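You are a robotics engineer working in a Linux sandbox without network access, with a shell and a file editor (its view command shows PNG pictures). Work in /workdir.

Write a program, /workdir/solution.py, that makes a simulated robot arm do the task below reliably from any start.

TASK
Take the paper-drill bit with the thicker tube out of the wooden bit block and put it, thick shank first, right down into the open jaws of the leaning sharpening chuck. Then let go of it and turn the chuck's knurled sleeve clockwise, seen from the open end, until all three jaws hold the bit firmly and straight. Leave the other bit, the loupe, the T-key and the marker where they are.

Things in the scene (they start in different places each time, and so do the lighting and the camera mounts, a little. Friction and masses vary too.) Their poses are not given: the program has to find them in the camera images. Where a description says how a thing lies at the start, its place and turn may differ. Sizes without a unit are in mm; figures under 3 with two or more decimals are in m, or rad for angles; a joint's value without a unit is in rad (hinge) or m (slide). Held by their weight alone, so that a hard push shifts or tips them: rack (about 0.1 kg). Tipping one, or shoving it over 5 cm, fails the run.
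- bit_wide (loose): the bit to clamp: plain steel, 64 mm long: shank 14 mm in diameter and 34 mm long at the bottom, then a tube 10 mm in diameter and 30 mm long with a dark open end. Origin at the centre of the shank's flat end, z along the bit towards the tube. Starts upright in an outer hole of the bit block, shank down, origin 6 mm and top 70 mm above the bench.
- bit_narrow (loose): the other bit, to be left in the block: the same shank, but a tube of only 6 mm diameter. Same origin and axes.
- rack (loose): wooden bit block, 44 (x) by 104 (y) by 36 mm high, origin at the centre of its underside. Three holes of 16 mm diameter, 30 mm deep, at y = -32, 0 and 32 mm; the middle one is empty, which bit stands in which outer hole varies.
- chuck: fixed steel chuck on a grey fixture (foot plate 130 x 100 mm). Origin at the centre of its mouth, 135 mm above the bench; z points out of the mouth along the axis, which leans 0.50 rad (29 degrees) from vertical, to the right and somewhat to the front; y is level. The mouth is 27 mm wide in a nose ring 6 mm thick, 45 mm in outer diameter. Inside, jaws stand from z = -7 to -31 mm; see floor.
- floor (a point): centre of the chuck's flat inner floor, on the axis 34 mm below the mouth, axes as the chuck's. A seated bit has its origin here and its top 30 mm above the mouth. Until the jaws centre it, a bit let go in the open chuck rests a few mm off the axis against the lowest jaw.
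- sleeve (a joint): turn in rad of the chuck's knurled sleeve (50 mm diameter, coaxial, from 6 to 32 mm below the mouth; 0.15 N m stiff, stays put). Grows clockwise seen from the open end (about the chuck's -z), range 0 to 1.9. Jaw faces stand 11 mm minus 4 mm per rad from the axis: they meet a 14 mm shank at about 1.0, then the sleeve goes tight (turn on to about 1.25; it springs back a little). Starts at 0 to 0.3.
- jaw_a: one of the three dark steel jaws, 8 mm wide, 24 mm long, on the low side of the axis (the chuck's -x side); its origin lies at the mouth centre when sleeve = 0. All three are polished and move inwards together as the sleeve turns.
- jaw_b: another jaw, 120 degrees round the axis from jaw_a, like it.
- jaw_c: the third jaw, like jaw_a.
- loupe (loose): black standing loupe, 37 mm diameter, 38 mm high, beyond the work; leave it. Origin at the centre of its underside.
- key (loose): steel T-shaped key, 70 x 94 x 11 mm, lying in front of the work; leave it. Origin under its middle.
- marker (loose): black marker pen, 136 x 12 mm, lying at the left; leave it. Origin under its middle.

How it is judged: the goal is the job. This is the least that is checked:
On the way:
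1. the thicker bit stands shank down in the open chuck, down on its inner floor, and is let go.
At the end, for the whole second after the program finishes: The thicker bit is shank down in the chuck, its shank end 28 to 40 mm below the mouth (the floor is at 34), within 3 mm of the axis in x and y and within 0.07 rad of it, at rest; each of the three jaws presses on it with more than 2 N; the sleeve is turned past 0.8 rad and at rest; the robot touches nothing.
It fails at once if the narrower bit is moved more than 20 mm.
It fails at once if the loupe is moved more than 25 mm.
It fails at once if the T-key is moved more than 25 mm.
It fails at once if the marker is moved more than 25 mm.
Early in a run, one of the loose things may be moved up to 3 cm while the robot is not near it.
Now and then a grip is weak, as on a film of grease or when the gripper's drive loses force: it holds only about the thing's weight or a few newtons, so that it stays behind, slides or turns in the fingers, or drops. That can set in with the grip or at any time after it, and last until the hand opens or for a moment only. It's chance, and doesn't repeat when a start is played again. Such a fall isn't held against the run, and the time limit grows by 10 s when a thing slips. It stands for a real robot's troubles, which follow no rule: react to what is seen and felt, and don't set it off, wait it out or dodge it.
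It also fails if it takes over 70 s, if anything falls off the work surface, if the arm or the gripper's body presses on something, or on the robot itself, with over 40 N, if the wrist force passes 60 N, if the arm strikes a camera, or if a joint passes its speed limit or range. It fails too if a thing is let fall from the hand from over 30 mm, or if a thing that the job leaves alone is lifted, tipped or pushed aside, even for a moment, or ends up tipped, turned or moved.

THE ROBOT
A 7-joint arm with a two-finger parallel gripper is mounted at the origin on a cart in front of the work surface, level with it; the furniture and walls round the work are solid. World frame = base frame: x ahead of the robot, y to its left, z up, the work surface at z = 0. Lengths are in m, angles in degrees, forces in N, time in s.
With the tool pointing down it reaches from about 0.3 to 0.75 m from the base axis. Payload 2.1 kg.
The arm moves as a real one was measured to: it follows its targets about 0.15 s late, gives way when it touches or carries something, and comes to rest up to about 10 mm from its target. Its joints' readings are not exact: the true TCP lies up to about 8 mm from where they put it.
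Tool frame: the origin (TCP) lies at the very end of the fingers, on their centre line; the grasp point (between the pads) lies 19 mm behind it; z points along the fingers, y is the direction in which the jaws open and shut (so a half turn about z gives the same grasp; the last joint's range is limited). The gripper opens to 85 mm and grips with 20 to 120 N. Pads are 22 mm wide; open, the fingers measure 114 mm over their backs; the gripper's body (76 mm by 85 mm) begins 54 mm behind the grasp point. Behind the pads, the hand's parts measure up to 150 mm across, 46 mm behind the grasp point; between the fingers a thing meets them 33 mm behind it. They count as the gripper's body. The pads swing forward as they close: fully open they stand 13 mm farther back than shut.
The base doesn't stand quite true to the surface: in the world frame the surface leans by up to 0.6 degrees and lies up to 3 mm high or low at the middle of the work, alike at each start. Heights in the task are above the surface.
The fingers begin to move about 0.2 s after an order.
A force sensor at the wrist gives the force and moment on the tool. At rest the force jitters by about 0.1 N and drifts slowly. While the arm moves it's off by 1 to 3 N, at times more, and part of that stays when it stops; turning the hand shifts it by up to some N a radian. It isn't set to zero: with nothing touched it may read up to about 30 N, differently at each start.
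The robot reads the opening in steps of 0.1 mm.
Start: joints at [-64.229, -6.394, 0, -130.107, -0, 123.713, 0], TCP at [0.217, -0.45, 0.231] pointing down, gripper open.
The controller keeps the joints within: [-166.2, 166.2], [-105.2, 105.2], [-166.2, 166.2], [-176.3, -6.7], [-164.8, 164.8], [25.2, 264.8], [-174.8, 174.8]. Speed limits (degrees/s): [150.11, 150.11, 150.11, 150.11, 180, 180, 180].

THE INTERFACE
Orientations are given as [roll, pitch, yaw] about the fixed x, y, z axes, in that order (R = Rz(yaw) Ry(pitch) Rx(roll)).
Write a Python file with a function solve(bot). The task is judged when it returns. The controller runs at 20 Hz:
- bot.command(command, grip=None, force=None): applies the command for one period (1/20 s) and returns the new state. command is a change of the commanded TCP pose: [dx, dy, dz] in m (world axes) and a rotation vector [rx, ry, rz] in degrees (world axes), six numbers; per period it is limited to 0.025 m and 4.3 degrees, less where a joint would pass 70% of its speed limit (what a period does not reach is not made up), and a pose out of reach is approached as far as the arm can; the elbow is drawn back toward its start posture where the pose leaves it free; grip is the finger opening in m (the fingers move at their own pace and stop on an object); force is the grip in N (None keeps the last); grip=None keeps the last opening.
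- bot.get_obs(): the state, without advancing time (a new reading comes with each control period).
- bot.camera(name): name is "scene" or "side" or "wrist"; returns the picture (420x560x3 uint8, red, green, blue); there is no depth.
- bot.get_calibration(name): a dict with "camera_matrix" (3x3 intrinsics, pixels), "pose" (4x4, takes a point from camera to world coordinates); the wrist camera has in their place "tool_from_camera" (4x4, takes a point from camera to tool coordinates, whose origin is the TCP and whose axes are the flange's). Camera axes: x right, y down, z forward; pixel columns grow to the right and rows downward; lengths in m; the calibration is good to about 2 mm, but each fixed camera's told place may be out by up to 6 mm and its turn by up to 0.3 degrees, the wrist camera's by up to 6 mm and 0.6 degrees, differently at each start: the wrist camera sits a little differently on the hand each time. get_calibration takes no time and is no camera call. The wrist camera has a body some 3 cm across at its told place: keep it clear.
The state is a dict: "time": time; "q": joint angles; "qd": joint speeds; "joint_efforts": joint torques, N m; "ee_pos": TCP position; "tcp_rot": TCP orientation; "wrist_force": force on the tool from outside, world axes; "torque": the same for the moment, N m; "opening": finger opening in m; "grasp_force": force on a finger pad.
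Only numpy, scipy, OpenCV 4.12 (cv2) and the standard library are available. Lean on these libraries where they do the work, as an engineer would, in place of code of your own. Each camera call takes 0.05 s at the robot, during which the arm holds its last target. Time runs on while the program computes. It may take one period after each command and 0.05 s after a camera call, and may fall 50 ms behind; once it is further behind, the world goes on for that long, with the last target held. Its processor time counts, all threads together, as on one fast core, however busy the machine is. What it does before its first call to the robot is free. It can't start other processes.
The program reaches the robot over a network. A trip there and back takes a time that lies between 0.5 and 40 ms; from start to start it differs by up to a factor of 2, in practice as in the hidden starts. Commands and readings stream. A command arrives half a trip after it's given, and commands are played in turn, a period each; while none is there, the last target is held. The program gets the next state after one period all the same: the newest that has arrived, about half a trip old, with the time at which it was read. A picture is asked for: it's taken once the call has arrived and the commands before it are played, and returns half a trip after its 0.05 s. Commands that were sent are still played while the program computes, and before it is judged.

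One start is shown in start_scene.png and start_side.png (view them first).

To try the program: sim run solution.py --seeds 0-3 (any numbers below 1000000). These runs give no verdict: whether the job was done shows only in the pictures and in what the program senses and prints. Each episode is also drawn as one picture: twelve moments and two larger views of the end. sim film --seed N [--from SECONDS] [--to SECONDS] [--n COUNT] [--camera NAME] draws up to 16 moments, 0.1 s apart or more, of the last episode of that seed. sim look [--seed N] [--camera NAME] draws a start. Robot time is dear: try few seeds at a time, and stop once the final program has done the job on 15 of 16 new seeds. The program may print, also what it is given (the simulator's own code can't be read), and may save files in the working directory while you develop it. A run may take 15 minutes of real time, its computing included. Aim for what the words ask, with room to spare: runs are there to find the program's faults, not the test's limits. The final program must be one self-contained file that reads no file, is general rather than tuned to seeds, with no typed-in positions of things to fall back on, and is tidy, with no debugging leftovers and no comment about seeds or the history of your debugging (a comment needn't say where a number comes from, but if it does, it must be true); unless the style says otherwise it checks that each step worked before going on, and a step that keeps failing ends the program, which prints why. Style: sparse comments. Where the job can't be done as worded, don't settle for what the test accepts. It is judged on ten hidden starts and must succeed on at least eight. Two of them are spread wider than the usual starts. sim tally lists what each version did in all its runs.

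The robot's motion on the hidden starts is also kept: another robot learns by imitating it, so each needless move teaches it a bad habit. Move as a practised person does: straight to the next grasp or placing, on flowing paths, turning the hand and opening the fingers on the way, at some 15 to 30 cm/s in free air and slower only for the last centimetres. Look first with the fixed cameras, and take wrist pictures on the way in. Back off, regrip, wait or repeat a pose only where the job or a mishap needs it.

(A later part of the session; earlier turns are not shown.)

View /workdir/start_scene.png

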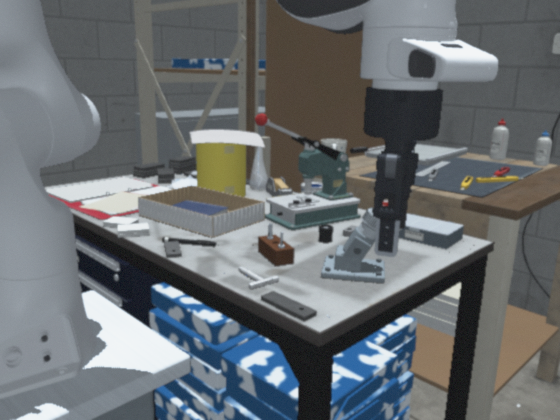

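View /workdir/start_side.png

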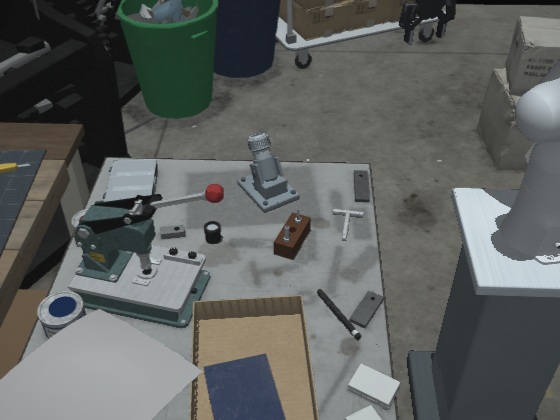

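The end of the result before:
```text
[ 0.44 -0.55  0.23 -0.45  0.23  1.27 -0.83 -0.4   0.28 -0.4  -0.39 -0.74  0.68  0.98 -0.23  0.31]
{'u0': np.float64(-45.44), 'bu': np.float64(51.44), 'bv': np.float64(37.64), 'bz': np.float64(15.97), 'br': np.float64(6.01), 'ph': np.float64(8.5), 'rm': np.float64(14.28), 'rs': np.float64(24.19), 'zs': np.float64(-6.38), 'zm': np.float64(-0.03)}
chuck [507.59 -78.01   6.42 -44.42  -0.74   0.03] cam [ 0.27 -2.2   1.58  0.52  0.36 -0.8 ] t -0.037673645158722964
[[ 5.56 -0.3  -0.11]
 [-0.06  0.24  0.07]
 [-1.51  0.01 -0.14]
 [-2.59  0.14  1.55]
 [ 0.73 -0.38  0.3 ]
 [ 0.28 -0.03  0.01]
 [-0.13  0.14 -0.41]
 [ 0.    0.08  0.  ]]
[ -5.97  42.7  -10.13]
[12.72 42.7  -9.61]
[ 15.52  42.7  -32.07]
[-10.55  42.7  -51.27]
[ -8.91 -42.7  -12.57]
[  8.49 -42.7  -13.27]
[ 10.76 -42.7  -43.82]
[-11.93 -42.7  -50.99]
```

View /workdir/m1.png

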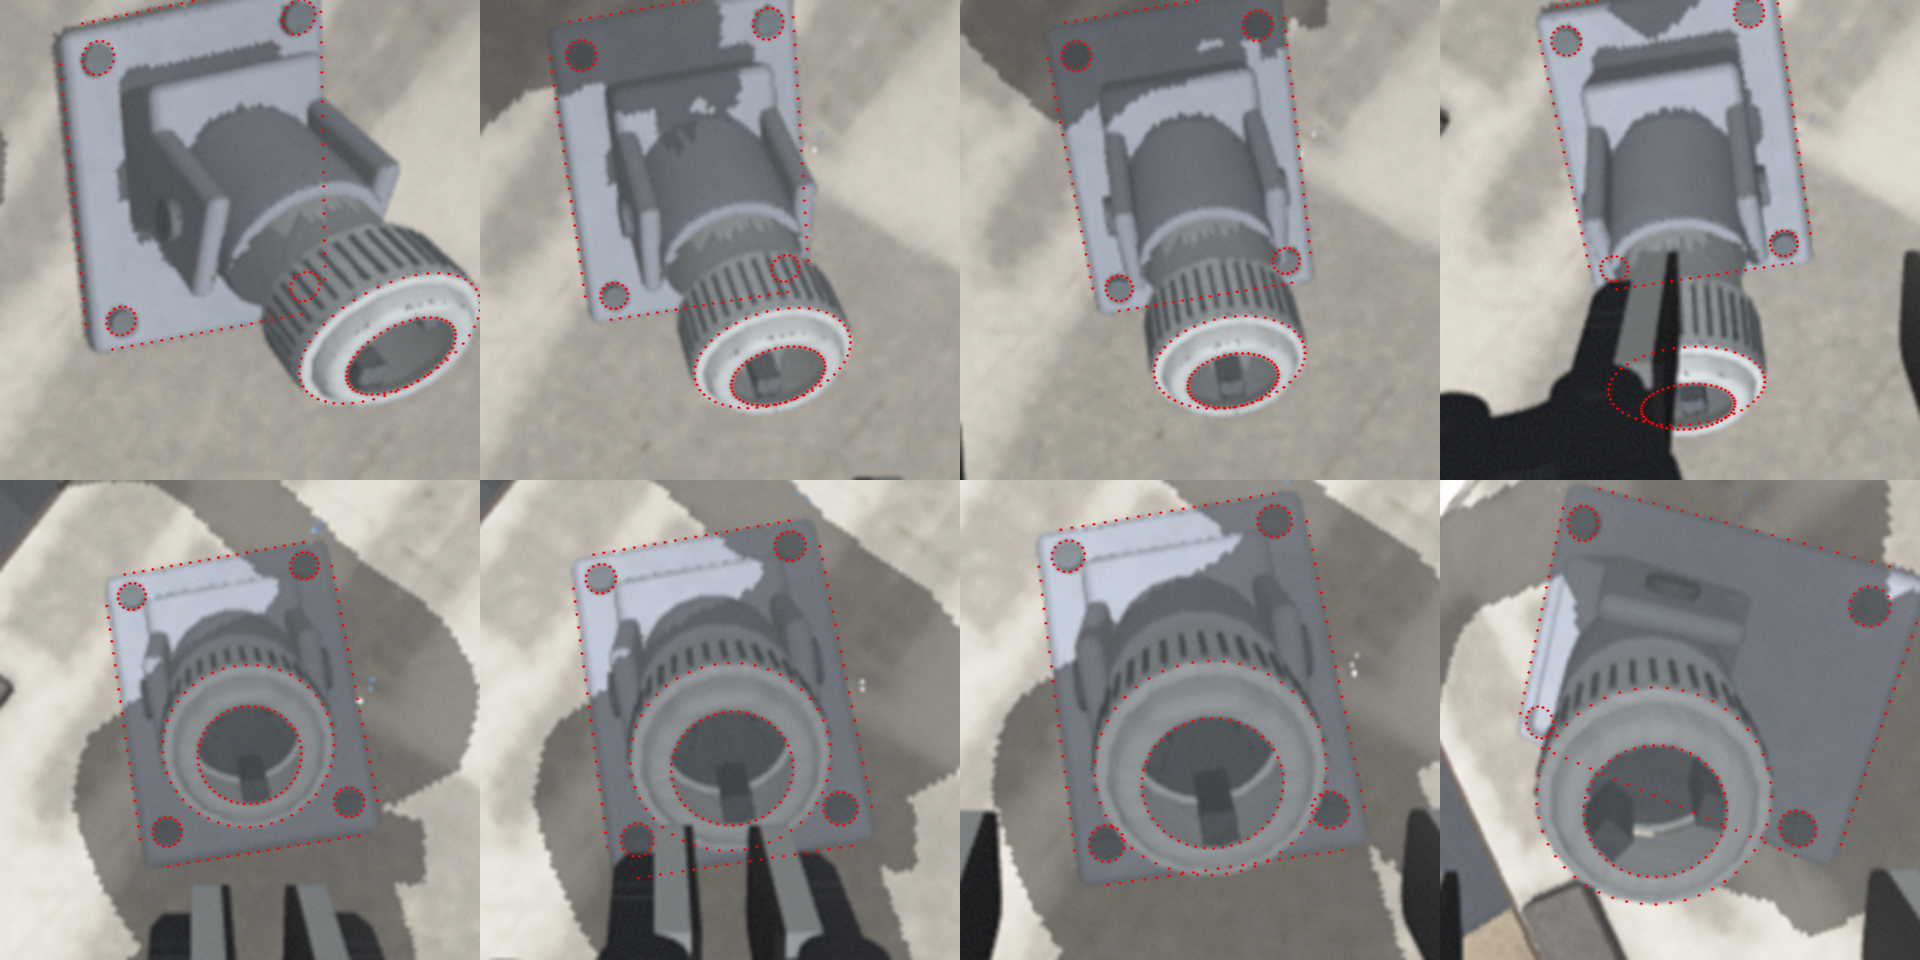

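```bash
cd /workdir; cat > dyn.py <<'E'
import pickle,numpy as np
from scipy.spatial.transform import Rotation as Rot
from scipy.optimize import least_squares
np.set_printoptions(precision=2,suppress=True,linewidth=200)
DH=[(0,.333,0),(0,0,-1),(0,.316,1),(.0825,0,1),(-.0825,.384,-1),(0,0,1),(.088,0,1)]
def fk(q):
    T=np.eye(4);F=[]
    for (a,d,s),t in zip(DH,np.radians(q)):
        ca,sa=(1,0) if s==0 else (0,s);c,sn=np.cos(t),np.sin(t)
        T=T@np.array([[c,-sn,0,a],[sn*ca,c*ca,-sa,-sa*d],[sn*sa,c*sa,ca,ca*d],[0,0,0,1]]);F.append(T)
    return F
def jac(q,p):
    return np.array([np.r_[np.cross(T[:3,2],p-T[:3,3]),T[:3,2]] for T in fk(q)]).T
if __name__=='__main__':
    L,P,c=pickle.load(open('d/ex.pkl','rb'))
    for i in(0,100,200):
        o=L[i][2];T=fk(o['q'])[-1];print(T[:3,:3].T@(o['ee_pos']-T[:3,3])*1e3,Rot.from_matrix(T[:3,:3]).as_euler('xyz',degrees=True),o['tcp_rot'])
    for i in range(84,135):
        o=L[i][2];print('%.2f'%o['time'],o['qd'],o['joint_efforts'])
    t=np.array([l[2]['time'] for l in L]);qd=np.radians([l[2]['qd'] for l in L]);qdd=np.gradient(qd,t,axis=0)
    J=np.array([jac(l[2]['q'],l[2]['ee_pos']) for l in L])
    E=np.array([np.r_[p-o['ee_pos'],(Rot.from_matrix(R)*Rot.from_euler('xyz',o['tcp_rot'],degrees=True).inv()).as_rotvec()] for p,R,o in L])
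    V=np.einsum('nij,nj->ni',J,qd);W=np.array([1e3]*3+[200]*3)
    def pred(p,parts=False):
        Kq=np.diag([40,30,50,25,35,25,10.])*np.exp(p[0]);Kx=np.diag([750*np.exp(p[1])]*3+[15*np.exp(p[2])]*3)
        K=Kq+J.transpose(0,2,1)@Kx@J
        tau=p[3:10]*np.tanh(qd/.01)+p[10:17]*qd+p[17:24]*qdd
        return np.einsum('nij,nj->ni',J,np.linalg.solve(K,tau[...,None])[...,0])+p[24]*V+np.einsum('nij,nj->ni',J,qdd)*p[25]
    p0=np.zeros(26);p0[24]=.1
    r=least_squares(lambda p:np.r_[((pred(p)-E)*W).ravel(),p[:3]*2],p0,loss='soft_l1');p=r.x
    print(p[:3],p[3:10],p[10:17],p[17:24],p[24:]*100,sep='\n')
    print('rms lag only',((E-V*.15)*W).std(0),'model',((pred(p)-E)*W).std(0))
    for i in range(84,135,2):print('%.2f'%t[i],E[i]*W,(E[i]-pred(p)[i])*W)
E
python3 dyn.py
```

```text
[  0.   -0.  280.4] [-180.      0.02  -64.23] [-180.      0.02  -64.23]
[ -0.   -0.  280.4] [178.83   1.41 -54.56] [178.83   1.41 -54.56]
[ -0.   -0.  280.4] [172.48  28.86 -57.01] [172.48  28.86 -57.01]
4.57 [ 6.6   0.   -9.21  1.18 -0.03 -0.03 -0.02] [  1.3  -32.29   1.7   23.23   0.     3.17   0.21]
4.62 [ 6.51  0.07 -8.51  1.08  0.    0.03  0.03] [  1.69 -32.27   2.07  23.09   0.09   3.11   0.2 ]
4.67 [ 6.86 -0.01 -7.81  0.77  0.   -0.05  0.01] [  1.77 -32.4    2.08  23.03   0.13   3.11   0.21]
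4.72 [ 7.36  0.03 -7.43  0.5   0.01  0.02  0.01] [  1.62 -32.5    1.86  23.08   0.21   3.13   0.24]
4.83 [ 6.76 -0.08 -6.07  0.13 -0.    0.07  0.06] [  1.   -32.78   1.48  23.2    0.29   3.15   0.28]
4.88 [ 5.46  0.03 -4.79  0.02 -0.06  0.01  0.03] [  0.99 -32.67   1.19  23.08   0.36   3.17   0.27]
4.92 [ 5.55 -0.02 -5.35  0.   -0.02  0.08 -0.06] [  0.98 -32.01   1.06  22.55   0.34   3.14   0.26]
4.97 [ 6.14  0.57 -6.21  0.05 -0.06  0.12  0.08] [  1.02 -31.04   1.07  21.68   0.33   3.23   0.25]
5.03 [ 6.52  2.32 -6.91 -0.01 -0.02  0.17 -0.01] [  1.05 -30.23   1.07  20.84   0.22   3.32   0.25]
5.08 [ 6.9   4.81 -7.34 -1.26  0.01  3.96  0.03] [  1.08 -29.7    1.08  20.21   0.14   3.35   0.29]
5.12 [ 7.08  7.33 -7.67 -3.3  -0.04  8.77 -0.03] [  1.08 -29.74   1.14  20.04   0.04   3.3    0.28]
5.17 [ 7.3   9.97 -7.87 -4.69  0.01 12.66 -0.09] [  1.1  -30.28   1.19  20.22  -0.15   3.32   0.32]
5.28 [ 6.71 13.34 -7.34 -4.78 -1.21 15.74  0.04] [  1.04 -33.86   1.7   21.98  -0.23   3.48   0.35]
5.33 [ 5.35 12.31 -5.89 -2.56 -1.54 13.37  0.1 ] [  1.15 -34.61   1.71  21.84  -0.24   3.49   0.35]
5.38 [ 5.51 11.3  -6.05 -1.94 -2.01 12.99  0.52] [  1.26 -34.08   1.71  20.98  -0.28   3.4    0.4 ]
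5.42 [ 6.01 10.69 -6.59 -2.31 -2.41 13.24  1.04] [  1.3  -33.79   1.78  20.53  -0.3    3.39   0.38]
5.47 [ 6.45 10.5  -7.09 -2.83 -2.59 13.26  1.37] [  1.31 -33.86   1.82  20.38  -0.27   3.38   0.38]
5.53 [ 6.78 10.29 -7.12 -3.04 -2.46 13.17  1.49] [  1.28 -34.28   1.89  20.49  -0.26   3.42   0.39]
5.58 [ 6.68  9.92 -7.13 -2.58 -2.04 12.48  1.18] [  1.23 -35.03   1.93  20.69  -0.28   3.43   0.33]
5.62 [ 6.56  9.04 -6.94 -1.85 -1.45 10.77  0.93] [  1.18 -35.83   2.    20.96  -0.27   3.44   0.35]
5.67 [ 6.26  7.43 -6.5  -0.67 -0.44  8.32  0.28] [  1.19 -36.69   2.07  21.22  -0.25   3.51   0.36]
5.72 [ 5.87  4.84 -6.03 -0.04 -0.02  5.78  0.09] [  1.19 -37.23   2.08  21.36  -0.25   3.52   0.36]
5.78 [ 5.43  1.89 -5.52 -0.09 -0.01  3.26  0.02] [  1.21 -37.21   2.06  21.32  -0.13   3.49   0.35]
5.83 [ 5.06 -0.34 -5.11  0.16 -0.    1.09  0.04] [  1.2  -36.88   1.99  21.2   -0.07   3.51   0.33]
5.88 [ 4.77  0.   -4.61 -0.04 -0.05  1.31  0.02] [  1.19 -36.84   1.85  21.08   0.01   3.37   0.31]
5.92 [ 4.74  0.1  -4.49 -0.07  0.03  0.97 -0.  ] [  1.15 -36.93   1.76  21.14   0.1    3.39   0.34]
5.97 [ 4.65 -0.01 -4.47  0.02  0.01  0.5  -0.05] [  1.1  -37.06   1.73  21.16   0.18   3.44   0.31]
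6.03 [ 4.62 -0.09 -4.54  0.09 -0.04  0.35  0.08] [  1.1  -37.12   1.69  21.19   0.25   3.42   0.3 ]
6.12 [ 4.02 -0.03 -4.12  0.09 -0.01  0.36 -0.07] [  1.07 -37.28   1.72  21.25   0.33   3.45   0.28]
6.17 [ 3.14  0.03 -3.28  0.04 -0.09  0.34  0.01] [  0.96 -37.59   1.5   21.43   0.4    3.43   0.27]
6.22 [ 2.77  0.05 -3.27  0.31  0.01  0.    0.  ] [  0.66 -38.55   1.15  21.79   0.5    3.43   0.22]
6.28 [ 2.19 -0.48 -3.73  0.97  0.04  0.01 -0.04] [  0.26 -39.91   0.83  22.18   0.62   3.33   0.12]
6.33 [ 1.03 -2.73 -4.22  0.93  0.01  0.02 -0.01] [ -0.03 -41.07   0.58  22.52   0.76   3.03  -0.09]
6.38 [ 0.   -6.26 -4.99  0.04 -0.05 -0.02  0.04] [ -0.08 -41.76   0.55  22.72   0.92   2.66  -0.3 ]
6.42 [  0.04 -10.05  -6.63  -0.06  -0.09  -0.04  -1.8 ] [ -0.27 -41.9    0.63  22.48   1.17   2.03  -0.45]
6.47 [  0.04 -14.15  -8.     0.03   0.06  -5.27  -5.37] [ -0.5  -41.66   0.65  22.24   1.51   1.75  -0.44]
6.53 [  0.04 -18.25  -9.03  -0.03   1.71 -12.91  -8.55] [ -0.71 -41.26   0.67  22.26   1.63   1.76  -0.43]
6.58 [  0.01 -21.6   -9.75   0.08   4.33 -18.21 -11.47] [ -0.88 -40.39   0.63  22.16   1.65   1.82  -0.41]
6.62 [ -0.12 -24.1  -10.02  -0.04   5.94 -21.72 -13.4 ] [ -1.1  -39.3    0.49  21.97   1.59   1.8   -0.37]
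6.67 [ -0.95 -25.49  -9.71   0.03   6.46 -23.65 -14.49] [ -1.24 -38.05   0.33  21.77   1.62   1.78  -0.38]
6.72 [ -1.92 -25.67  -8.98   0.07   6.38 -24.45 -14.9 ] [ -1.14 -36.83   0.15  21.65   1.55   1.76  -0.37]
6.78 [ -2.69 -25.19  -8.53   0.04   5.85 -24.17 -14.77] [ -1.02 -35.7    0.1   21.57   1.59   1.78  -0.38]
6.83 [ -2.93 -23.78  -8.     0.01   5.19 -22.92 -14.39] [ -0.84 -34.7    0.12  21.67   1.57   1.73  -0.37]
6.88 [ -3.05 -21.83  -7.51   0.02   4.54 -21.35 -13.59] [ -0.61 -33.85   0.12  21.76   1.6    1.73  -0.37]
6.92 [ -2.71 -19.56  -7.09  -0.01   3.86 -19.14 -12.36] [ -0.41 -33.16   0.28  21.92   1.62   1.78  -0.35]
6.97 [ -2.13 -16.93  -6.49  -0.03   3.24 -16.66 -11.05] [ -0.23 -32.57   0.31  22.08   1.61   1.75  -0.33]
7.03 [ -1.29 -14.15  -5.8   -0.05   2.54 -13.8   -9.2 ] [ -0.06 -32.02   0.42  22.14   1.62   1.75  -0.35]
7.08 [ -0.5  -11.05  -4.94   0.03   2.16 -11.12  -7.28] [  0.05 -31.55   0.46  22.16   1.63   1.76  -0.36]
7.12 [-0.08 -7.78 -3.54 -0.06  1.48 -8.   -5.2 ] [  0.23 -31.08   0.53  22.02   1.63   1.76  -0.35]
7.17 [ 0.06 -4.3  -1.8   0.02  1.19 -4.89 -3.34] [  0.15 -30.86   0.19  21.9    1.68   1.75  -0.37]
7.22 [ 0.14 -1.04 -1.3  -0.08  1.61 -2.72 -3.07] [ -0.59 -31.16  -0.7   22.11   1.7    1.7   -0.4 ]
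[ 1.9  -0.07 -0.74]
[0.19 2.99 3.13 3.02 3.7  4.19 1.03]
[59.16 34.49 47.33 37.01 45.39 29.97 11.56]
[1.95 3.39 3.63 1.3  0.68 0.45 0.33]
[2.92 0.57]
rms lag only [5.23 4.66 3.61 3.54 3.86 4.08] model [1.92 2.13 1.83 1.57 2.08 1.99]
4.57 [ 7.24  0.09  0.57 -1.77 -3.64 -1.86] [ 3.98  1.44 -2.5  -0.93 -2.7  -1.54]
4.67 [ 5.9   1.95  0.29 -1.43 -3.33 -1.2 ] [ 3.91  0.39 -0.93 -0.78 -3.21 -1.63]
4.83 [ 5.54  1.97 -0.37 -0.85 -3.15 -1.31] [ 4.98  0.76 -0.67 -0.26 -2.51 -1.59]
4.92 [ 5.67  1.61 -5.81 -0.58 -3.13 -1.53] [ 4.84  2.45 -4.8   0.11 -2.72 -1.71]
5.03 [  5.94   1.94 -14.47  -0.23  -3.45  -1.51] [ 3.84  1.38 -3.29 -0.54 -5.05 -1.34]
5.12 [  6.49   2.22 -21.41  -0.18  -4.27  -1.39] [ 2.89 -0.04  0.67 -2.44 -1.88 -1.6 ]
5.28 [  7.63   1.74 -16.24  -1.03  -5.54  -1.34] [ 0.78 -0.43  3.6  -1.42 -0.16 -3.83]
5.38 [  7.54   1.3  -16.47  -1.51  -6.14  -1.51] [ 0.88  0.49 -0.26 -0.79 -0.3  -2.03]
5.47 [  7.01   1.16 -15.86  -1.68  -6.16  -1.59] [ 2.23  0.3   1.99 -0.51 -0.62 -1.49]
5.58 [  7.03   1.2  -11.18  -1.66  -6.2   -1.6 ] [ 2.16  0.08  4.06 -0.78 -0.76 -1.57]
5.67 [ 6.99  0.95 -3.38 -1.7  -6.25 -1.61] [ 2.44 -0.49  4.48 -1.62 -1.58 -2.02]
5.78 [ 6.32  0.71  0.81 -1.72 -6.04 -1.6 ] [ 2.54 -0.02  1.7  -1.93 -2.17 -1.65]
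5.88 [ 5.63  0.77  1.22 -1.44 -5.53 -1.67] [ 2.66 -0.01  3.4  -1.5  -2.21 -2.  ]
5.97 [ 5.27  0.83  1.36 -1.11 -5.21 -1.78] [ 2.74  0.85  2.07 -0.88 -2.83 -1.99]
6.12 [ 4.96  0.68  2.58 -0.54 -4.97 -1.86] [ 2.48  0.82  3.2  -0.39 -3.   -2.17]
6.22 [ 4.27 -2.94  9.11 -0.24 -4.84 -1.83] [ 1.05 -0.77  8.12  0.34 -4.29 -0.91]
6.33 [ 1.83 -8.49 19.42 -0.   -4.24 -1.28] [-3.93 -1.49  6.6   0.75 -0.25  0.98]
6.42 [ -3.55 -13.18  28.45   0.21  -1.89   0.31] [-5.67 -0.71  8.06  2.35  3.15 -2.65]
6.53 [ -9.93 -15.67  33.15   0.97   1.23   1.22] [ 0.03  0.09  4.39  3.05 -3.17 -1.4 ]
6.62 [-12.98 -15.99  33.35   2.02   2.48   1.69] [ 1.   -0.46  2.35  2.36 -4.41 -0.81]
6.72 [-13.65 -15.14  30.05   2.68   2.91   1.96] [ 1.01  0.5   1.68  2.03 -4.97 -0.38]
6.83 [-12.88 -12.71  24.88   3.11   3.1    2.1 ] [ 1.62  1.47  1.94  1.87 -4.69 -0.36]
6.92 [-11.19  -8.91  18.88   3.36   3.14   2.15] [ 1.8   2.29  1.82  1.65 -3.96  0.  ]
7.03 [-9.1  -4.16 11.81  3.46  3.13  2.12] [ 1.55  2.44  1.12  1.55 -2.96  0.3 ]
7.12 [-7.04  0.11  4.01  3.71  3.28  1.96] [ 0.4   1.93  0.33  1.75 -1.92  0.6 ]
7.22 [-5.6  -3.09  0.8   5.31  4.74  1.73] [-0.14 -0.32  1.44  2.32 -0.34  1.11]
```

```bash
cd /workdir; cat > arm.py <<'E'
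import pickle,numpy as np,sys
from scipy.spatial.transform import Rotation as Rot
from scipy.optimize import least_squares
from dyn import fk,jac
np.set_printoptions(precision=2,suppress=True,linewidth=200)
Q0=np.array([-64.229,-6.394,0,-130.107,0,123.713,0])
ms=[4.97,.647,3.23,3.59,1.23,1.67,2.0];cs=[[.004,.002,-.048],[-.003,-.029,.0035],[.0275,.039,-.0665],[-.053,.104,.0275],[-.012,.041,-.11],[.06,-.014,-.01],[0,0,.14]]
def tcp(q):
    T=fk(q)[-1];return T[:3,3]+T[:3,2]*.2804,T[:3,:3]
def mass(q):
    F=fk(q);M=np.zeros((7,7))
    for i,T in enumerate(F):
        J=jac(q,T[:3,:3]@cs[i]+T[:3,3]);J[:,i+1:]=0;M+=ms[i]*J[:3].T@J[:3]+ms[i]*.004*J[3:].T@J[3:]
    return M
def ik(q,p,R,k):
    for it in range(3):
        a,B=tcp(q);J=jac(q,a);Ji=np.linalg.pinv(J)
        q=q+np.degrees(Ji@np.r_[p-a,Rot.from_matrix(R@B.T).as_rotvec()])
        if it==0:q=q+k*(np.eye(7)-Ji@J)@(Q0-q)
    return q
def unpack(P):
    e=np.exp(P);return dict(Kq=e[:,:7],D=e[:,7:14],f=e[:,14:21],arm=e[:,21:28],Kx=np.repeat(e[:,28:30],3,1),Dx=np.repeat(e[:,30:32],3,1),v0=e[:,32:33],delay=e[:,33],fv=e[:,34:41])
def step(m,q,v,qt,J,M,dt,ext=0):
    I=np.eye(7);K=m['Kq'][:,:,None]*I+np.einsum('ij,bi,ik->bjk',J,m['Kx'],J);D=m['D'][:,:,None]*I+np.einsum('ij,bi,ik->bjk',J,m['Dx'],J)
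    Mm=M+m['arm'][:,:,None]*I;b=(Mm@v[...,None]+dt*K@(qt-q)[...,None])+dt*np.reshape(ext,(-1,1));A=Mm+dt*D+dt*dt*K
    for _ in range(3):
        v=np.linalg.solve(A+dt*((m['f']+m['fv']*np.tanh(abs(v)/.1))/np.sqrt(v*v+m['v0']**2))[:,:,None]*I,b)[...,0]
    return q+v*dt,v
P0=np.log(np.r_[40,30,50,25,35,25,10,4,6,5,5,3,2,1,1.,1.5,.9,1,.9,.8,.35,.3,.3,.3,.3,.1,.1,.1,750,15,37,2,.002,.02,[.1]*7])
if __name__=='__main__':
    L,_,c=pickle.load(open('d/ex.pkl','rb'))
    t=np.array([l[2]['time'] for l in L]);Q=np.array([l[2]['q'] for l in L])
    for k in(.01,.015,.02,.025,.03,.04,.05):
        q=Q0;QT=[]
        for p,R,o in L:q=ik(q,p,R,k);QT.append(q)
        print(k,(np.array(QT)[:-3]-Q[3:]).std(0))
        if k==.01 or (np.array(QT)[:-3]-Q[3:]).std()<best[0]:best=((np.array(QT)[:-3]-Q[3:]).std(),np.radians(QT),k)
    QT=best[1];Js=[jac(q,tcp(q)[0]) for q in Q];Ms=[mass(q) for q in Q];dt=.01
    tk=np.ravel(np.c_[t-.05,t-1e-6]);qk=np.stack([np.vstack([QT[:1],QT[:-1]]),QT],1).reshape(-1,7);tk=np.maximum.accumulate(tk)
    ts=np.arange(0,t[-1]+dt,dt);ix=np.clip(np.searchsorted(t,ts),0,len(t)-1)
    def sim(P):
        m=unpack(P);q=np.tile(np.radians(Q[0]),(len(P),1));v=q*0;out=[]
        T=np.stack([np.interp(ts[None]-m['delay'][:,None]+.025,tk,qk[:,j]) for j in range(7)],2)
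        for n,i in enumerate(ix):
            out.append(q);q,v=step(m,q,v,T[:,n],Js[i],Ms[i],dt)
        out=np.array(out);i=(t/dt).astype(int).clip(0,len(ts)-2);w=(t/dt-i)[:,None,None];d=out[i]*(1-w)+out[i+1]*w-np.radians(Q)[:,None]
        e=np.einsum('nij,nbj->bni',np.array(Js),d)*([1e3]*3+[250]*3)
        return np.c_[e.reshape(len(P),-1),np.degrees(d).transpose(1,0,2).reshape(len(P),-1)*.3,(P-P0)*1.5]
    def jf(p):
        r=sim(np.vstack([p,p+np.eye(len(p))*.02]));return (r[1:]-r[0]).T/.02
    print('init',sim(P0[None])[0][:len(t)*6].reshape(-1,6).std(0))
    r=least_squares(lambda p:sim(p[None])[0],P0,jf,max_nfev=25);print(r.fun[:len(t)*6].reshape(-1,6).std(0))
    for k,v in unpack(r.x[None]).items():print(k,np.round(v,4).tolist())
    pickle.dump((r.x,best[2]),open('d/arm.pkl','wb'))
E
OMP_NUM_THREADS=1 python3 arm.py
```

```text
0.01 [8.6  1.86 9.38 1.55 4.68 1.75 3.46]
0.015 [7.85 1.75 8.55 1.55 4.33 1.73 3.23]
0.02 [7.36 1.68 8.04 1.54 4.09 1.72 3.09]
0.025 [7.05 1.63 7.73 1.54 3.93 1.72 2.99]
0.03 [6.86 1.59 7.55 1.54 3.8  1.72 2.92]
0.04 [6.7  1.54 7.41 1.54 3.64 1.72 2.83]
0.05 [6.68 1.51 7.39 1.54 3.53 1.72 2.76]
init [4.44 6.29 6.11 2.55 4.27 3.94]
[2.29 1.45 3.13 2.25 1.84 1.05]
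Kq [[2757.0925, 76.0021, 3042.4932, 116.4031, 173.3454, 43.8609, 248.0672]]
D [[422.4989, 14.7549, 460.6733, 24.6006, 32.2416, 3.9228, 39.0992]]
f [[0.3143, 2.5224, 1.2195, 3.7034, 1.4136, 1.1034, 2.0872]]
arm [[38.0739, 0.1304, 44.2349, 1.7232, 0.9128, 0.6293, 3.6704]]
Kx [[221.6122, 221.6122, 221.6122, 9.3259, 9.3259, 9.3259]]
Dx [[4.0779, 4.0779, 4.0779, 9.6898, 9.6898, 9.6898]]
v0 [[0.0003]]
delay [0.0027]
fv [[0.0776, 0.0128, 0.1013, 0.052, 2.1343, 1.0163, 4.0422]]
```

```bash
cd /workdir; python3 - <<'E'
from arm import *
L,_,c=pickle.load(open('d/ex.pkl','rb'))
Q=np.array([l[2]['q'] for l in L])
QT=np.array([ik(Q[min(i+3,len(L)-1)],p,R,0) for i,(p,R,o) in enumerate(L)])
for i in range(1,len(L)-4,6):
    J=jac(QT[i],L[i][0]);n=np.linalg.svd(J)[2][-1];n*=np.sign(n[0])
    print(i,QT[i],'null rate %.2f'%(n@(QT[i+3]-QT[i])/3*20),'pull %.2f'%(n@(Q0-QT[i])),n)
E
```

```text
1 [ -64.14   -6.69    0.18 -130.43    0.03  123.72    0.2 ] null rate -0.36 pull 0.05 [ 0.71  0.   -0.69 -0.   -0.1   0.    0.07]
7 [ -62.32  -10.02    2.21 -133.84    0.46  123.81    3.03] null rate 1.76 pull -0.08 [ 0.71  0.   -0.69 -0.   -0.14  0.    0.11]
13 [ -58.23  -15.32    6.09 -138.77    1.93  123.5     8.6 ] null rate 3.81 pull -0.95 [ 0.69  0.02 -0.67 -0.   -0.21  0.01  0.17]
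19 [ -52.18  -19.79   11.33 -142.17    4.53  122.65   16.29] null rate 7.13 pull -2.51 [ 0.68  0.05 -0.65 -0.   -0.27  0.02  0.21]
25 [ -45.14  -21.06   16.85 -142.22    7.04  121.79   25.29] null rate 13.27 pull -4.80 [ 0.67  0.07 -0.64 -0.01 -0.28  0.03  0.23]
31 [ -38.85  -18.86   21.54 -139.2     7.99  121.32   34.14] null rate 10.79 pull -7.38 [ 0.68  0.09 -0.64 -0.01 -0.26  0.03  0.21]
37 [ -33.89  -15.28   24.   -135.31    7.19  121.1    41.08] null rate 7.58 pull -10.08 [ 0.69  0.08 -0.66 -0.01 -0.22  0.02  0.17]
43 [ -31.47  -13.46   24.31 -133.45    6.42  120.99   43.93] null rate 10.21 pull -11.71 [ 0.7   0.07 -0.66 -0.   -0.2   0.02  0.15]
49 [ -28.77  -13.2    21.74 -133.46    5.66  121.05   44.51] null rate 8.25 pull -15.44 [ 0.7   0.06 -0.67 -0.   -0.19  0.02  0.15]
55 [ -26.27  -12.34   20.9  -133.4     5.14  121.75   46.48] null rate 16.46 pull -17.83 [ 0.7   0.06 -0.67 -0.   -0.18  0.01  0.14]
61 [ -20.21   -8.28   21.54 -132.27    3.68  124.51   54.03] null rate 10.69 pull -21.01 [ 0.71  0.04 -0.69 -0.   -0.13  0.01  0.1 ]
67 [ -14.63   -1.21   24.15 -128.66    0.63  127.55   64.13] null rate 18.25 pull -19.07 [ 0.71  0.01 -0.71 -0.   -0.02  0.    0.02]
73 [  -8.49    6.32   24.51 -123.51   -3.38  129.22   73.02] null rate 8.48 pull -14.85 [ 0.69 -0.04 -0.71 -0.    0.11  0.   -0.08]
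79 [  -4.59    9.71   23.17 -120.74   -4.94  129.57   76.44] null rate 11.27 pull -13.91 [ 0.68 -0.05 -0.7  -0.    0.17  0.01 -0.12]
85 [  -2.      9.53   20.51 -120.75   -4.32  129.61   76.01] null rate 7.70 pull -18.22 [ 0.68 -0.04 -0.7  -0.    0.16  0.01 -0.11]
91 [  -0.14   10.39   18.59 -121.3    -4.37  131.07   76.04] null rate 13.24 pull -19.88 [ 0.68 -0.04 -0.7  -0.    0.18  0.01 -0.12]
97 [   2.37   13.78   15.91 -122.74   -5.38  135.88   76.72] null rate 8.75 pull -18.73 [ 0.67 -0.05 -0.68 -0.    0.24  0.01 -0.17]
103 [   4.32   15.98   13.83 -123.31   -5.72  138.71   76.94] null rate 6.59 pull -18.31 [ 0.66 -0.05 -0.67 -0.01  0.29  0.02 -0.2 ]
109 [   5.77   15.88   12.37 -123.32   -5.1   138.74   76.51] null rate 4.28 pull -20.79 [ 0.66 -0.04 -0.67 -0.    0.28  0.02 -0.2 ]
115 [   5.88   14.03   11.54 -123.74   -4.11  137.42   75.12] null rate 8.14 pull -24.57 [ 0.67 -0.03 -0.68 -0.    0.25  0.01 -0.17]
121 [   5.53    7.59    9.03 -124.41   -1.6   131.9    70.55] null rate 7.52 pull -35.29 [ 0.69 -0.01 -0.7  -0.    0.13  0.   -0.09]
127 [   5.      2.13    6.52 -123.7    -0.3   125.82   66.69] null rate 3.32 pull -42.51 [ 0.7  -0.   -0.71 -0.    0.03  0.   -0.02]
133 [   4.9     0.95    5.4  -123.13    0.25  123.87   65.16] null rate 4.42 pull -44.29 [ 0.71 -0.   -0.71  0.    0.01 -0.   -0.01]
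139 [   2.95    2.49    2.24 -120.52    4.26  119.66   57.97] null rate 0.49 pull -44.28 [ 0.7  -0.   -0.71  0.    0.04 -0.   -0.03]
145 [  -1.82    7.13   -1.45 -113.72    9.15  110.75   47.72] null rate -2.79 pull -41.98 [ 0.69  0.   -0.72  0.    0.09 -0.01 -0.07]
151 [  -7.81   14.68   -3.9  -103.19   12.3    99.41   39.27] null rate -5.52 pull -38.50 [ 0.66  0.01 -0.72  0.01  0.16 -0.03 -0.12]
157 [-12.9   21.83  -4.37 -93.14  13.49  90.11  34.68] null rate -2.23 pull -35.04 [ 0.62  0.02 -0.73  0.01  0.22 -0.05 -0.16]
163 [-14.24  23.7   -4.22 -90.48  13.62  87.84  33.83] null rate -2.99 pull -33.96 [ 0.61  0.02 -0.73  0.01  0.24 -0.05 -0.17]
169 [-14.96  23.68  -3.34 -90.49  13.33  87.9   34.04] null rate -3.52 pull -32.62 [ 0.61  0.02 -0.73  0.01  0.24 -0.05 -0.17]
175 [-15.19  22.85  -2.46 -94.36  13.23  91.02  34.  ] null rate -3.43 pull -31.88 [ 0.62  0.01 -0.73  0.01  0.23 -0.05 -0.17]
181 [-15.43  22.24  -1.6  -97.94  13.19  94.07  33.96] null rate -2.87 pull -31.15 [ 0.63  0.01 -0.72  0.01  0.23 -0.05 -0.17]
187 [-16.05  22.24  -0.88 -97.95  12.96  94.12  34.12] null rate -1.93 pull -30.04 [ 0.63  0.01 -0.72  0.01  0.23 -0.05 -0.17]
193 [-16.32  22.06  -0.35 -99.27  12.9   95.3   34.15] null rate -2.51 pull -29.44 [ 0.63  0.   -0.72  0.01  0.23 -0.05 -0.17]
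199 [ -16.43   21.74    0.33 -102.5    12.98   98.25   34.06] null rate -1.78 pull -28.93 [ 0.64  0.   -0.72  0.01  0.23 -0.05 -0.17]
205 [ -16.74   21.71    0.74 -102.84   12.89   98.6    34.13] null rate -1.66 pull -28.35 [ 0.64 -0.   -0.72  0.01  0.23 -0.05 -0.17]
211 [ -17.03   21.71    1.07 -102.85   12.78   98.62   34.21] null rate -1.70 pull -27.83 [ 0.64 -0.   -0.72  0.01  0.23 -0.05 -0.17]
217 [ -17.17   21.71    1.23 -102.85   12.73   98.63   35.12] null rate -3.51 pull -27.44 [ 0.64 -0.   -0.72  0.01  0.23 -0.05 -0.17]
223 [ -16.95   21.71    0.98 -102.85   12.81   98.62   46.25] null rate -9.03 pull -25.94 [ 0.64 -0.   -0.72  0.01  0.23 -0.05 -0.17]
229 [ -16.55   21.71    0.53 -102.84   12.95   98.59   65.03] null rate -4.96 pull -23.45 [ 0.64  0.   -0.72  0.01  0.23 -0.05 -0.17]
235 [ -15.27   21.72   -0.91 -102.82   13.41   98.49   84.67] null rate -3.95 pull -22.33 [ 0.64  0.01 -0.72  0.01  0.23 -0.05 -0.17]
241 [ -14.5    21.73   -1.77 -102.81   13.68   98.43   98.95] null rate -3.91 pull -21.24 [ 0.64  0.01 -0.72  0.01  0.23 -0.05 -0.17]
247 [ -14.66   21.73   -1.6  -102.81   13.63   98.44  102.34] null rate -0.45 pull -20.40 [ 0.64  0.01 -0.72  0.01  0.23 -0.05 -0.17]
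```

```bash
cd /workdir; sed -i 's/@(Q0-q)/@((Q0-q)*[0,0,1,0,0,0,0])/; s/for k in(.01,.015,.02,.025,.03,.04,.05)/for k in(.01,.02,.025,.03,.035,.04,.05,.06)/' arm.py; OMP_NUM_THREADS=1 python3 arm.py
```

```text
0.01 [6.84 1.51 7.27 1.52 3.29 1.6  2.4 ]
0.02 [4.47 1.28 4.71 1.5  2.05 1.52 1.56]
0.025 [3.49 1.24 3.71 1.5  1.69 1.52 1.38]
0.03 [2.63 1.23 2.82 1.5  1.45 1.53 1.29]
0.035 [1.91 1.23 2.06 1.5  1.3  1.54 1.25]
0.04 [1.46 1.24 1.52 1.5  1.24 1.55 1.26]
0.05 [1.66 1.27 1.54 1.51 1.27 1.57 1.34]
0.06 [2.52 1.29 2.38 1.51 1.41 1.58 1.45]
init [3.93 6.32 3.12 2.88 2.91 3.65]
[1.27 0.74 0.79 0.99 0.88 0.37]
Kq [[497.2322, 71.9857, 340.2957, 60.4362, 133.1388, 58.4464, 4.6408]]
D [[51.4162, 9.4351, 19.8711, 10.9476, 17.9629, 7.1898, 0.5786]]
f [[0.5643, 1.4832, 0.7634, 1.0204, 2.7731, 2.0041, 0.1608]]
arm [[1.4978, 0.3853, 1.5735, 0.21, 0.0605, 0.0643, 0.0193]]
Kx [[491.3272, 491.3272, 491.3272, 7.4633, 7.4633, 7.4633]]
Dx [[9.2946, 9.2946, 9.2946, 0.9627, 0.9627, 0.9627]]
v0 [[0.0016]]
delay [0.0787]
fv [[0.1087, 0.0462, 0.9657, 0.7988, 0.1245, 0.064, 0.0271]]
```

```bash
cd /workdir; sed -i 's/for k in(.01,.02,.025,.03,.035,.04,.05,.06)/for k in(float(sys.argv[1]),)/; s/if k==.01 or .*<best\[0\]:best=/best=/; s/(P-P0)\*1.5/(P-P0)*float(sys.argv[2])/; s#d/arm.pkl.#d/arm%s_%s.pkl'"'"'%tuple(sys.argv[1:3])#' arm.py; for a in ".043 4" ".046 4" ".05 4" ".046 1.5"; do (OMP_NUM_THREADS=1 python3 arm.py $a > "d/log $a" 2>&1 &) ; done; sleep 100; tail -n 20 d/log*
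```

```text
==> d/log .043 4 <==
0.043 [1.37 1.25 1.37 1.5  1.23 1.56 1.28]
init [3.92 6.34 3.1  2.84 2.91 3.67]
[1.29 0.89 0.84 0.93 0.85 0.4 ]
Kq [[227.4098, 52.5158, 195.5075, 59.6486, 97.8905, 43.3577, 6.6858]]
D [[26.3734, 6.9988, 14.9678, 12.0873, 13.5713, 5.6798, 0.8351]]
f [[0.6004, 1.1617, 0.8969, 1.1612, 2.2011, 1.599, 0.2255]]
arm [[0.3264, 0.1837, 0.3666, 0.2635, 0.0895, 0.095, 0.049]]
Kx [[411.0588, 411.0588, 411.0588, 9.8883, 9.8883, 9.8883]]
Dx [[12.7176, 12.7176, 12.7176, 1.3927, 1.3927, 1.3927]]
v0 [[0.0016]]
delay [0.0691]
fv [[0.1005, 0.076, 0.1055, 0.1209, 0.1073, 0.095, 0.0598]]

==> d/log .046 1.5 <==
0.046 [1.42 1.26 1.36 1.51 1.24 1.56 1.3 ]
init [3.92 6.36 3.09 2.8  2.9  3.69]
[1.25 0.77 0.79 0.98 0.85 0.36]
Kq [[475.1615, 75.8055, 322.4598, 57.4529, 147.075, 59.9937, 4.6945]]
D [[49.5034, 10.1837, 21.7525, 10.289, 19.7827, 7.6379, 0.5738]]
f [[0.9201, 1.5083, 1.1123, 0.9035, 3.1347, 1.978, 0.1665]]
arm [[1.2813, 0.406, 1.4283, 0.2116, 0.0632, 0.0675, 0.0208]]
Kx [[484.3877, 484.3877, 484.3877, 7.2856, 7.2856, 7.2856]]
Dx [[8.2529, 8.2529, 8.2529, 0.9654, 0.9654, 0.9654]]
v0 [[0.0007]]
delay [0.0769]
fv [[0.1115, 0.0521, 0.1955, 1.0117, 0.0951, 0.0773, 0.0253]]

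==> d/log .046 4 <==
0.046 [1.42 1.26 1.36 1.51 1.24 1.56 1.3 ]
init [3.92 6.36 3.09 2.8  2.9  3.69]
[1.26 0.89 0.83 0.94 0.83 0.4 ]
Kq [[224.1029, 53.1468, 192.5332, 59.558, 101.9236, 43.448, 6.7621]]
D [[26.6071, 7.1571, 14.8617, 12.1567, 14.0708, 5.7767, 0.8398]]
f [[0.6024, 1.1689, 0.9292, 1.1601, 2.3221, 1.587, 0.2318]]
arm [[0.3158, 0.1844, 0.3567, 0.2736, 0.0898, 0.0979, 0.0504]]
Kx [[407.1349, 407.1349, 407.1349, 9.907, 9.907, 9.907]]
Dx [[12.3921, 12.3921, 12.3921, 1.4133, 1.4133, 1.4133]]
v0 [[0.0013]]
delay [0.068]
fv [[0.1018, 0.0766, 0.1052, 0.1233, 0.1049, 0.096, 0.0595]]

==> d/log .05 4 <==
0.05 [1.66 1.27 1.54 1.51 1.27 1.57 1.34]
init [3.91 6.39 3.08 2.75 2.89 3.72]
[1.23 0.91 0.82 0.95 0.81 0.42]
Kq [[219.3038, 53.7611, 185.4695, 59.8419, 107.4367, 43.5217, 6.8776]]
D [[27.06, 7.3642, 14.6495, 12.3428, 14.9426, 5.9117, 0.8539]]
f [[0.5978, 1.1759, 0.9475, 1.1659, 2.4746, 1.5735, 0.2394]]
arm [[0.3001, 0.1856, 0.344, 0.2936, 0.0898, 0.1028, 0.0523]]
Kx [[402.4899, 402.4899, 402.4899, 9.9788, 9.9788, 9.9788]]
Dx [[12.1927, 12.1927, 12.1927, 1.4507, 1.4507, 1.4507]]
v0 [[0.0011]]
delay [0.066]
fv [[0.1036, 0.0774, 0.1049, 0.1263, 0.103, 0.0974, 0.0605]]
```

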